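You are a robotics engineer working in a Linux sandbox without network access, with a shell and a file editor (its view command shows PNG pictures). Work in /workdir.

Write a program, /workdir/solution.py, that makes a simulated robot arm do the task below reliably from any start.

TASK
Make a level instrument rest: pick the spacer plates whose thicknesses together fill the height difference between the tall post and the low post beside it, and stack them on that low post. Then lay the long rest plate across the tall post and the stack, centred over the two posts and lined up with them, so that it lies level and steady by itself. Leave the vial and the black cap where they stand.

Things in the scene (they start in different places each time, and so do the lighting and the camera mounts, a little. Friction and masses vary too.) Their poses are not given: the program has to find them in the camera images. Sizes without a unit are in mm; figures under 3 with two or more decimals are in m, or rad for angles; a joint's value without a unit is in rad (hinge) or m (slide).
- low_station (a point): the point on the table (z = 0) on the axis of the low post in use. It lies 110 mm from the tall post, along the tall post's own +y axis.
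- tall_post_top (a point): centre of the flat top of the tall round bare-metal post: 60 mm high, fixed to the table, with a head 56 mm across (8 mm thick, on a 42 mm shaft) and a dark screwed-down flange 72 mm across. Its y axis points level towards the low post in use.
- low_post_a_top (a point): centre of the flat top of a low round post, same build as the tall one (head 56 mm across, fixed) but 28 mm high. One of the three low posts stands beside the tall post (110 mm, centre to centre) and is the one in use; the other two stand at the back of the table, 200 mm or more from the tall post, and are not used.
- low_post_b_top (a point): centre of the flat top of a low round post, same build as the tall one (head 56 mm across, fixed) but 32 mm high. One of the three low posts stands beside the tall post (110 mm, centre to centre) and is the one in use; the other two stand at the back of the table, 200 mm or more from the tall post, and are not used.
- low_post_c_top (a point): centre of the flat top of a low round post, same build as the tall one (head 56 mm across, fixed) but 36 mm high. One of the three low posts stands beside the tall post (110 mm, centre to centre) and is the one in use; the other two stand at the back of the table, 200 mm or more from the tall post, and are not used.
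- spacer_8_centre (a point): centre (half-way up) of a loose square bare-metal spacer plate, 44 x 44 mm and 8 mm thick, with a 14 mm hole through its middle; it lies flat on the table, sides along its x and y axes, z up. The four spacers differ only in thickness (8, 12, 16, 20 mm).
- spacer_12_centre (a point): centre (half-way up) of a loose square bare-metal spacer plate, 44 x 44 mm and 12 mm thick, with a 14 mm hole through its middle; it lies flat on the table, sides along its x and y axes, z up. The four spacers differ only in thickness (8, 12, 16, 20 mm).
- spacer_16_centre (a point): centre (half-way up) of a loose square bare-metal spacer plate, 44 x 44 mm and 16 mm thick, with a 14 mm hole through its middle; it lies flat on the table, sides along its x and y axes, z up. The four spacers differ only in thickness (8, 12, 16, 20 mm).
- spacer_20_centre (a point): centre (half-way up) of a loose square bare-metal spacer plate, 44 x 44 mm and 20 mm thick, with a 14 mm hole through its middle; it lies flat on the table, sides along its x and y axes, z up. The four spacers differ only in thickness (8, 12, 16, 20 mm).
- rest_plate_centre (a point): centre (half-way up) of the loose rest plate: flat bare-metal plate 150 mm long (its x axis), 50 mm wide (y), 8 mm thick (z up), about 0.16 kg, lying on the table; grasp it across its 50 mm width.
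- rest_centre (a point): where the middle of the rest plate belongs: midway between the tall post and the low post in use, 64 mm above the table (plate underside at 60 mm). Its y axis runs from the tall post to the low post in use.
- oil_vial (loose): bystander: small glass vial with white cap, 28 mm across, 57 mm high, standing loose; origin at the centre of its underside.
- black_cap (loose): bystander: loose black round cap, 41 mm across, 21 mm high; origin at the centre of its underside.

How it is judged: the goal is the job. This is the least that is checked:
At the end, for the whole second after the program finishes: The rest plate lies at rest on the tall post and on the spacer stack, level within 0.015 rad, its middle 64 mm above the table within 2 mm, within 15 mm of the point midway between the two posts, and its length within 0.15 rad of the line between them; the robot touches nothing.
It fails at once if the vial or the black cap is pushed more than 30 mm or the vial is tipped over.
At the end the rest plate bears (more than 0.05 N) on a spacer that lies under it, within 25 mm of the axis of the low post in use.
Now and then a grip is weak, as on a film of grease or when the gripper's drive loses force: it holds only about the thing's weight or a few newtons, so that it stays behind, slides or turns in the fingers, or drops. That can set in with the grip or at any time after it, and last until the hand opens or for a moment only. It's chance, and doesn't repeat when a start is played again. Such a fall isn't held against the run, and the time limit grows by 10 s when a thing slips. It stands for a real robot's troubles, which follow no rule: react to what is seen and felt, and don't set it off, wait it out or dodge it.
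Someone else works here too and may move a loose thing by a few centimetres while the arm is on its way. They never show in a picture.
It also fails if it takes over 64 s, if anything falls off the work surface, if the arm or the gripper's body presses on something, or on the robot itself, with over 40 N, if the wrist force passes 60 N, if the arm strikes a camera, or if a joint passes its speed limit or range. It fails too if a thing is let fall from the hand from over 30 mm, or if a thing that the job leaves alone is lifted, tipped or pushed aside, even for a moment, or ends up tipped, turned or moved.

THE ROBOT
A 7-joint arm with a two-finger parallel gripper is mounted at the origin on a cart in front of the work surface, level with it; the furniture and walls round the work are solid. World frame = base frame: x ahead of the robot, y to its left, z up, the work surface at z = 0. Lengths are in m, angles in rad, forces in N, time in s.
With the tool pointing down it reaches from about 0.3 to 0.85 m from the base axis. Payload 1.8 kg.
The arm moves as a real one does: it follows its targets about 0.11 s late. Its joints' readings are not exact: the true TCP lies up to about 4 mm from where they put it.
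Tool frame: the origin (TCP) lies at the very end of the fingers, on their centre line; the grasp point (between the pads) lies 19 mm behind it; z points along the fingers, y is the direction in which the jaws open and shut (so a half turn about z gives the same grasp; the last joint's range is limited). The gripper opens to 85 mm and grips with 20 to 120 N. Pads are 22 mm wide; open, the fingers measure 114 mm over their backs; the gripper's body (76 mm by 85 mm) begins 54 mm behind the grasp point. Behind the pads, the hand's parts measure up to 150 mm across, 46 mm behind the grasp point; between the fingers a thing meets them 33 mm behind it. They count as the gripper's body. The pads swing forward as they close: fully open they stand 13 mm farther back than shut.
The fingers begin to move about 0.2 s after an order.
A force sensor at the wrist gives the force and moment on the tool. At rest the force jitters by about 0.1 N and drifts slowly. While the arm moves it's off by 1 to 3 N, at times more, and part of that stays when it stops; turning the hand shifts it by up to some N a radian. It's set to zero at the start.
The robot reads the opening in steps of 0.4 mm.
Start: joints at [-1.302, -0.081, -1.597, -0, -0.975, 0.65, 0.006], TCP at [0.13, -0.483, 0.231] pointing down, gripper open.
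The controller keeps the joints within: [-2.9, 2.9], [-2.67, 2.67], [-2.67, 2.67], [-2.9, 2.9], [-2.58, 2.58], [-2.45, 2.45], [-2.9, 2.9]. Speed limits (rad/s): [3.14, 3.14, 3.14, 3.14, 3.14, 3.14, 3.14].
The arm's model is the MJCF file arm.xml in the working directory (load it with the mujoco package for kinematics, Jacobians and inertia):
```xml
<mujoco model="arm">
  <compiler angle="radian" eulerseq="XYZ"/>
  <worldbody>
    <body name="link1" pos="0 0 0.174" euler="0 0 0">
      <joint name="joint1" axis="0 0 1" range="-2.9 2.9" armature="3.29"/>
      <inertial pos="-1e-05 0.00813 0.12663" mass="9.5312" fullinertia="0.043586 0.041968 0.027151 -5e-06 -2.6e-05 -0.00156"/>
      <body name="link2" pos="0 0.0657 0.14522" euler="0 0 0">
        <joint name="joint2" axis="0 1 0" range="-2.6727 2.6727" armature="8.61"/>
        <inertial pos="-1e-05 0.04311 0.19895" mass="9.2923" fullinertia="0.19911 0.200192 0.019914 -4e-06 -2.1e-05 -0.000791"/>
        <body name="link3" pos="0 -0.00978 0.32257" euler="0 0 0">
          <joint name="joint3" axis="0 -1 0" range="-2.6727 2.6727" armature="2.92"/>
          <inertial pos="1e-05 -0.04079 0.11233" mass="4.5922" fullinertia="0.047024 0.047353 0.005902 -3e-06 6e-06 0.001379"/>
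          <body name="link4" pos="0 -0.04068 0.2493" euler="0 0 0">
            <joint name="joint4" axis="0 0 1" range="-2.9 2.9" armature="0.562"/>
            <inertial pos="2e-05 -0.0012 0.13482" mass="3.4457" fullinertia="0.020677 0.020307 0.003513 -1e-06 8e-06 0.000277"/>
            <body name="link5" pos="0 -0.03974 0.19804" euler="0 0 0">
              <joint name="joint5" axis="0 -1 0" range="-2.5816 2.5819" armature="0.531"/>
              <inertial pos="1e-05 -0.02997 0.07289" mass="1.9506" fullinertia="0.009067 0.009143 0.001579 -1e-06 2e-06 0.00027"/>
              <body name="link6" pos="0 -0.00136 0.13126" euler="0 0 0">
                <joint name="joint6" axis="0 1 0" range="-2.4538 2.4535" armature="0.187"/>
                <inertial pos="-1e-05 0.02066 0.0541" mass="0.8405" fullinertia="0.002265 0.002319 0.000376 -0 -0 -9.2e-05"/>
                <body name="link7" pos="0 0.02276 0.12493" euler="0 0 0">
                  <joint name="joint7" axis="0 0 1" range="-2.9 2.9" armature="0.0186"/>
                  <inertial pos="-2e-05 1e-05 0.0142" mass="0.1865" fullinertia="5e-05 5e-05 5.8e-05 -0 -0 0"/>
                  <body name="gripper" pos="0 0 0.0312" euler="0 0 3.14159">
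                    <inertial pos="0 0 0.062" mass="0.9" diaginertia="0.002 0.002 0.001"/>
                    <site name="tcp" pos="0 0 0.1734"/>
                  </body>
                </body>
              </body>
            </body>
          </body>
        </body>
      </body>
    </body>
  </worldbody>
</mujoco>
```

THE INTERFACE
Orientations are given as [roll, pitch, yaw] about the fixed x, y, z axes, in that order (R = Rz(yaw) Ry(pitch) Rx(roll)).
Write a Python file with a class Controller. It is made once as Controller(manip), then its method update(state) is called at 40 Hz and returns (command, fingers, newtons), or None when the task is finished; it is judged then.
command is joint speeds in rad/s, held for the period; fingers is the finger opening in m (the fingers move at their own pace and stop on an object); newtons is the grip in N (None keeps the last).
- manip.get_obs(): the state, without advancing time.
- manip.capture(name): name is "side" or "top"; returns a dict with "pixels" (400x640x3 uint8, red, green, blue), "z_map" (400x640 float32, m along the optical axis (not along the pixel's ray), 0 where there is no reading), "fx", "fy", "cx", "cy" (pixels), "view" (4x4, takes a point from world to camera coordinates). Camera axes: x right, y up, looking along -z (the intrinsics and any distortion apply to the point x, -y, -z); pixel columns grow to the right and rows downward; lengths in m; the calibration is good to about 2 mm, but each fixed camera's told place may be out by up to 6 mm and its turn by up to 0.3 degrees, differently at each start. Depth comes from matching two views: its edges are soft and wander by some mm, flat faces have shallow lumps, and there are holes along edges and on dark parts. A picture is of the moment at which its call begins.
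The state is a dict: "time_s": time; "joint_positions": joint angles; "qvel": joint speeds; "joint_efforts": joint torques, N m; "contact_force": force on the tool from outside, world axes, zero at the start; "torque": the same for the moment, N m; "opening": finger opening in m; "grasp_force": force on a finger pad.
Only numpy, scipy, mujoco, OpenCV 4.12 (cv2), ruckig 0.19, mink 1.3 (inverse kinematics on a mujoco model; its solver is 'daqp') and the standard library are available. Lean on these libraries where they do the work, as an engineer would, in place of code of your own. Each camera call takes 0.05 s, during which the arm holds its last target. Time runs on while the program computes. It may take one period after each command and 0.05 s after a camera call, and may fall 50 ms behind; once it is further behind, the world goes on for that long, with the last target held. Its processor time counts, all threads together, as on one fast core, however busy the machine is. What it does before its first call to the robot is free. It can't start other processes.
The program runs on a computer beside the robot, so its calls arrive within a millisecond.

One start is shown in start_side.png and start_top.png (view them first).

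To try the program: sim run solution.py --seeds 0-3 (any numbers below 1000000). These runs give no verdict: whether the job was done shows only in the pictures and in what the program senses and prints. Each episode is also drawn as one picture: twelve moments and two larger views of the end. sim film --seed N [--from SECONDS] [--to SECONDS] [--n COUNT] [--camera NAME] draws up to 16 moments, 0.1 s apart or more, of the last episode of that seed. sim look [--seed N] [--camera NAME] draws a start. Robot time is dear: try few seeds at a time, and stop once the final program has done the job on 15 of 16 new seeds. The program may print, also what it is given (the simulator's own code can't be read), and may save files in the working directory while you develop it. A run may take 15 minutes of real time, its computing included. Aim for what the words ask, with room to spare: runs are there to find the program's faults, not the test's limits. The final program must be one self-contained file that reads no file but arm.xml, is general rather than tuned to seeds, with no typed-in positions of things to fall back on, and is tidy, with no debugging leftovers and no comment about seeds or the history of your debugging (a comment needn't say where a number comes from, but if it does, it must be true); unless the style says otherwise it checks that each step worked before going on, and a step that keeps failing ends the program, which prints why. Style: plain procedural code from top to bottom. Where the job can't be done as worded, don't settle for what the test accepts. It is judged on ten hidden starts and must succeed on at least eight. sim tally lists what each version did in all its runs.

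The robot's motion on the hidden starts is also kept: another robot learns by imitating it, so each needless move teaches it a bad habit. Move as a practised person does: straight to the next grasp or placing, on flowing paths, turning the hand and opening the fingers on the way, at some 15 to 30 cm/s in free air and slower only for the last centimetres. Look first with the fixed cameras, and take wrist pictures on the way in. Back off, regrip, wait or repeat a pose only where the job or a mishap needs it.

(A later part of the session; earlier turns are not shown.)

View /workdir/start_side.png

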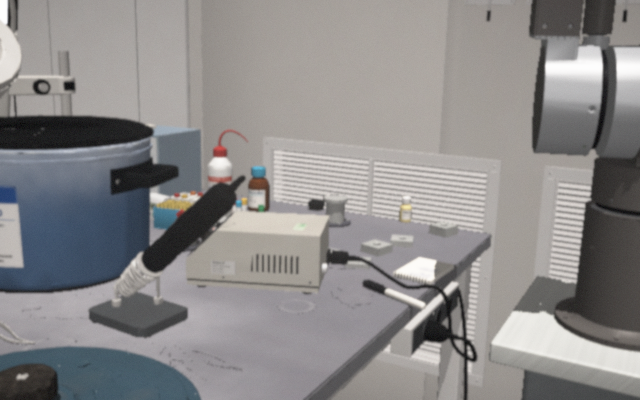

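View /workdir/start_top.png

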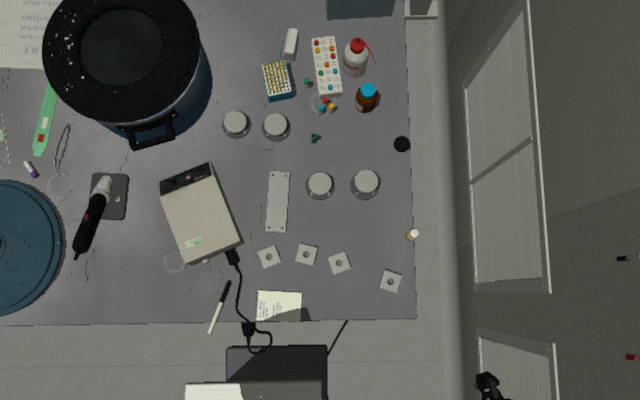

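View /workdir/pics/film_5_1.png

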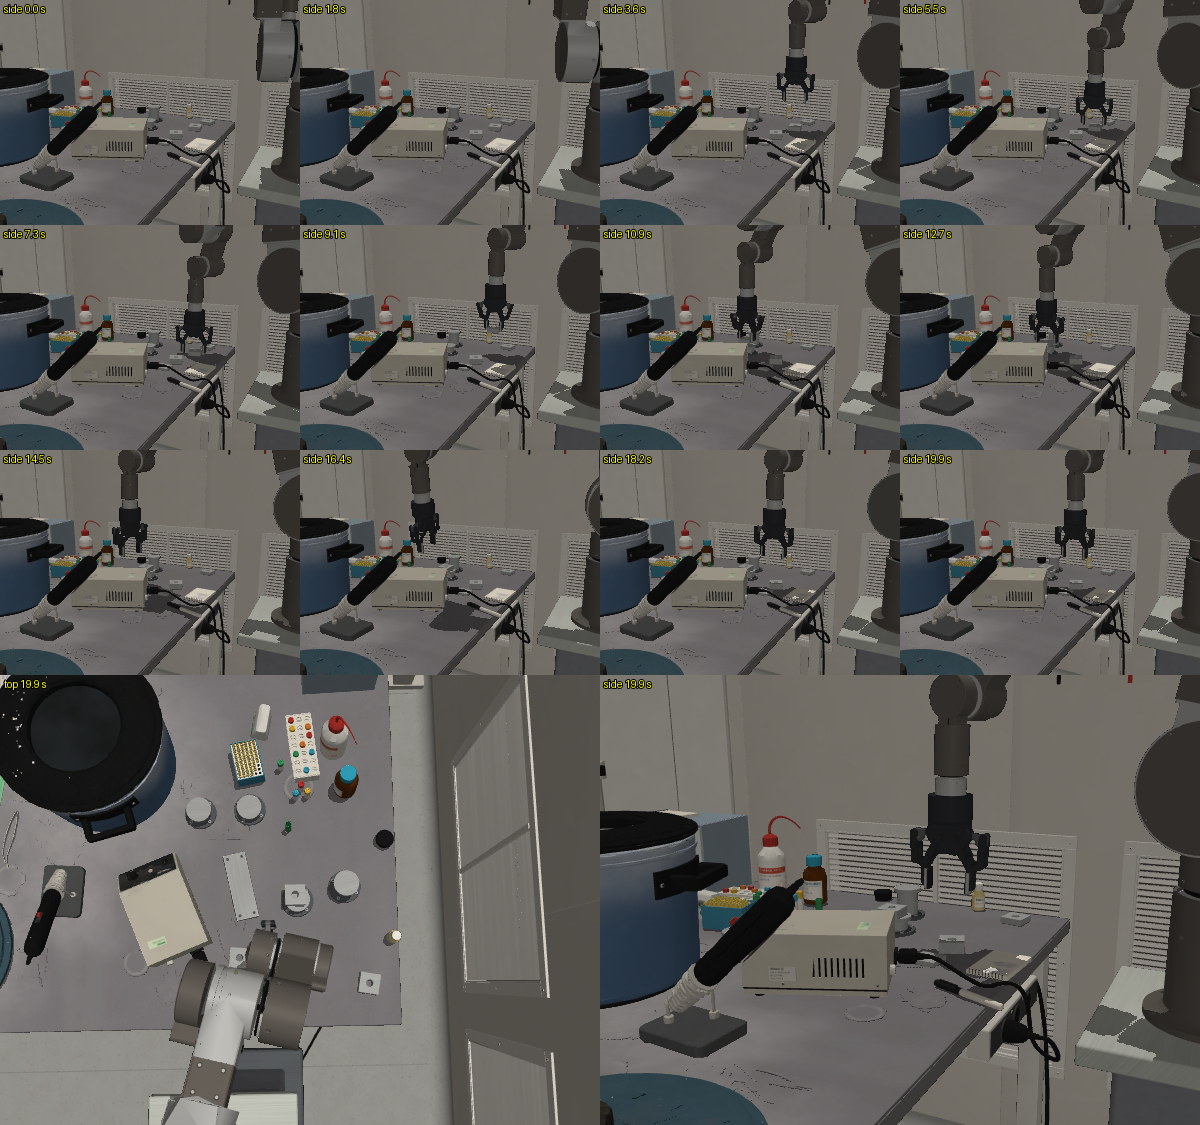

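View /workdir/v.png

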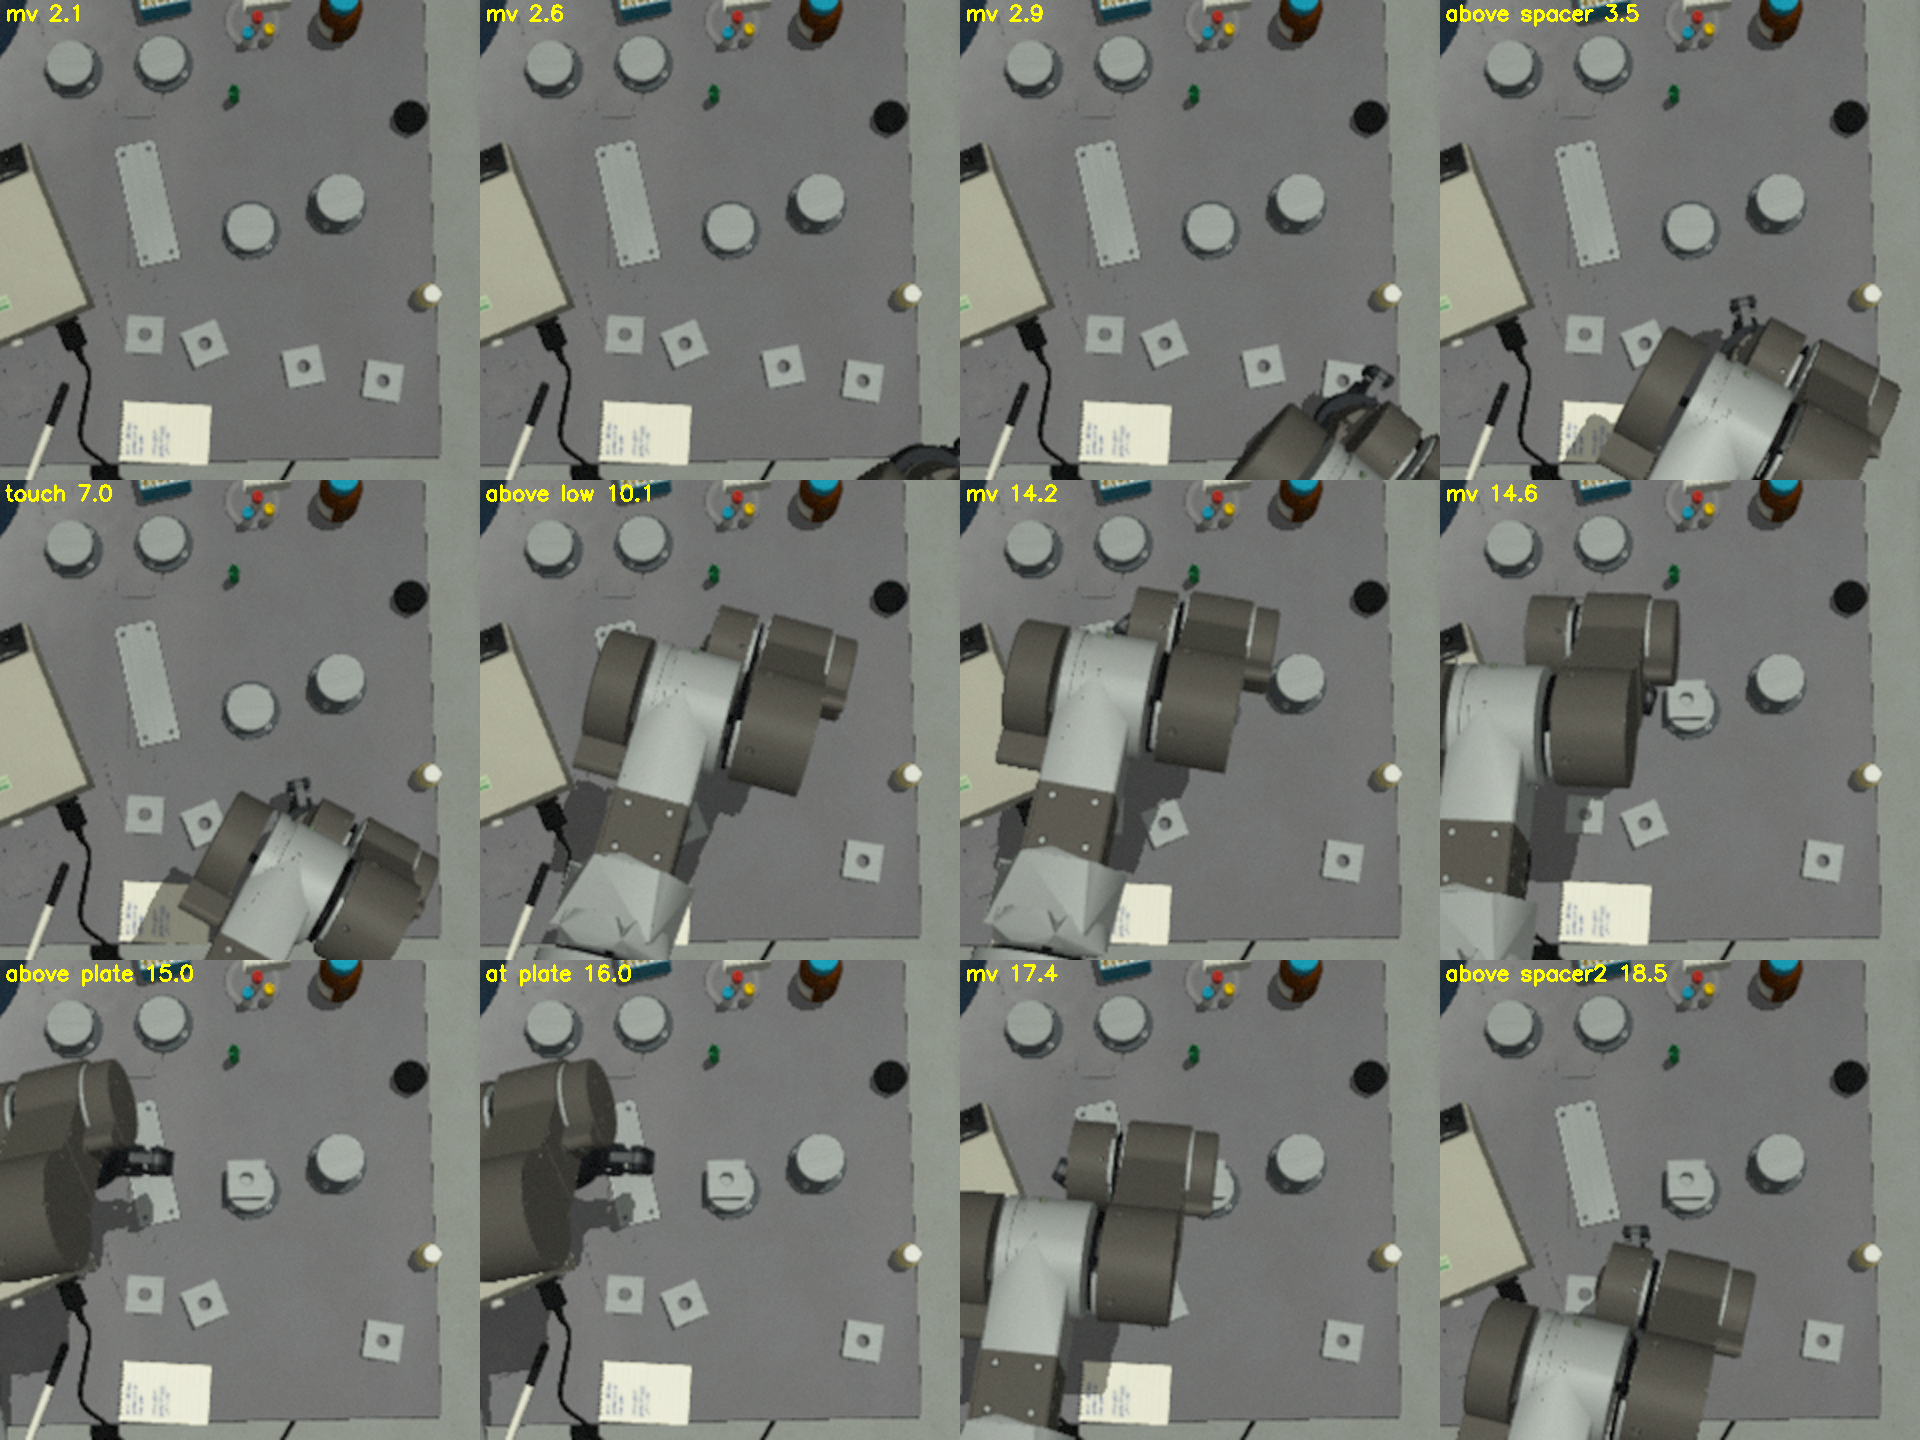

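```bash
cd /workdir; cat > a2.py <<'E'
import pickle,numpy as np,cv2
from scipy.optimize import least_squares
from scipy import signal
np.set_printoptions(precision=3,suppress=True,linewidth=200)
log,pics=pickle.load(open('exp1.pkl','rb'))
t=np.array([l['time_s'] for l in log]); q=np.array([l['joint_positions'] for l in log]); c=np.array([l['cmd'] for l in log]); v=np.array([l['qvel'] for l in log])
T=np.arange(t[0],14.2,.001)
kt=np.c_[t,t+.02499].ravel()
def sim(u,p):
    y=signal.lsim(([p[1]**2],[1,2*p[2]*p[1],p[1]**2]),u-u[0],T-T[0])[1]+u[0]
    return np.interp(T-p[0],T,y)
m=(t>1.8)&(t<14)
for j in (0,1,2,6):
    u=np.interp(T,kt,np.c_[np.r_[c[0,j],c[:-1,j]],c[:,j]].ravel())
    r=least_squares(lambda p:np.interp(t[m],T,sim(u,p))+p[3]-q[m,j],[.03,20,.8,0]); print(j,r.x,r.fun.std()*1e3)
k=(t>1.95)&(t<2.9); print(np.c_[t[k],v[k][:,[0,1,6]]])
ims=[]
for tag,o,tp,s in pics[1:]:
    if s is not None: ims.append(cv2.resize(s['pixels'][150:270,290:490,::-1],None,fx=3,fy=3,interpolation=cv2.INTER_CUBIC))
st=cv2.resize(pics[-1][2]['pixels'][175:235,300:360,::-1],None,fx=10,fy=10,interpolation=cv2.INTER_CUBIC)
cv2.imwrite('v.png',np.vstack([np.hstack(ims[:3]),np.hstack(ims[3:6]),np.hstack([st,st*0,st*0])]))
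E
python a2.py
```

View /workdir/v.png

```text
0 [  0.054 288.77    7.896  -0.   ] 0.7098820702641154
1 [ 0.057 21.689  0.546 -0.006] 2.16453836453614
2 [ 0.065 38.071  0.842  0.012] 2.0436553358785954
6 [  0.03  315.468  12.155   0.   ] 1.4737399385068408
[[ 1.958  0.453 -0.155 -1.35 ]
 [ 1.983  0.456 -0.149 -1.348]
 [ 2.008  0.457 -0.144 -1.342]
 [ 2.033  0.458 -0.134 -1.34 ]
 [ 2.058  0.463 -0.125 -1.34 ]
 [ 2.083  0.464 -0.117 -1.336]
 [ 2.158  0.384 -0.079 -0.795]
 [ 2.183  0.264 -0.049 -0.794]
 [ 2.208  0.203 -0.041 -0.907]
 [ 2.233  0.265 -0.05  -1.022]
 [ 2.258  0.397 -0.062 -1.112]
 [ 2.283  0.469 -0.066 -1.182]
 [ 2.308  0.473 -0.056 -1.225]
 [ 2.333  0.45  -0.048 -1.254]
 [ 2.358  0.457 -0.038 -1.273]
 [ 2.383  0.48  -0.038 -1.288]
 [ 2.408  0.497 -0.028 -1.294]
 [ 2.433  0.501 -0.018 -1.299]
 [ 2.458  0.489 -0.011 -1.303]
 [ 2.483  0.487 -0.002 -1.303]
 [ 2.508  0.491  0.004 -1.308]
 [ 2.533  0.491  0.005 -1.304]
 [ 2.558  0.499  0.001 -1.304]
 [ 2.633  0.401 -0.001 -0.78 ]
 [ 2.658  0.274  0.004 -0.778]
 [ 2.683  0.219  0.01  -0.889]
 [ 2.708  0.287  0.027 -1.004]
 [ 2.733  0.415  0.044 -1.1  ]
 [ 2.758  0.481  0.061 -1.167]
 [ 2.783  0.477  0.082 -1.216]
 [ 2.808  0.458  0.096 -1.244]
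 [ 2.833  0.463  0.113 -1.266]
 [ 2.858  0.489  0.123 -1.281]
 [ 2.883  0.507  0.128 -1.296]]
```

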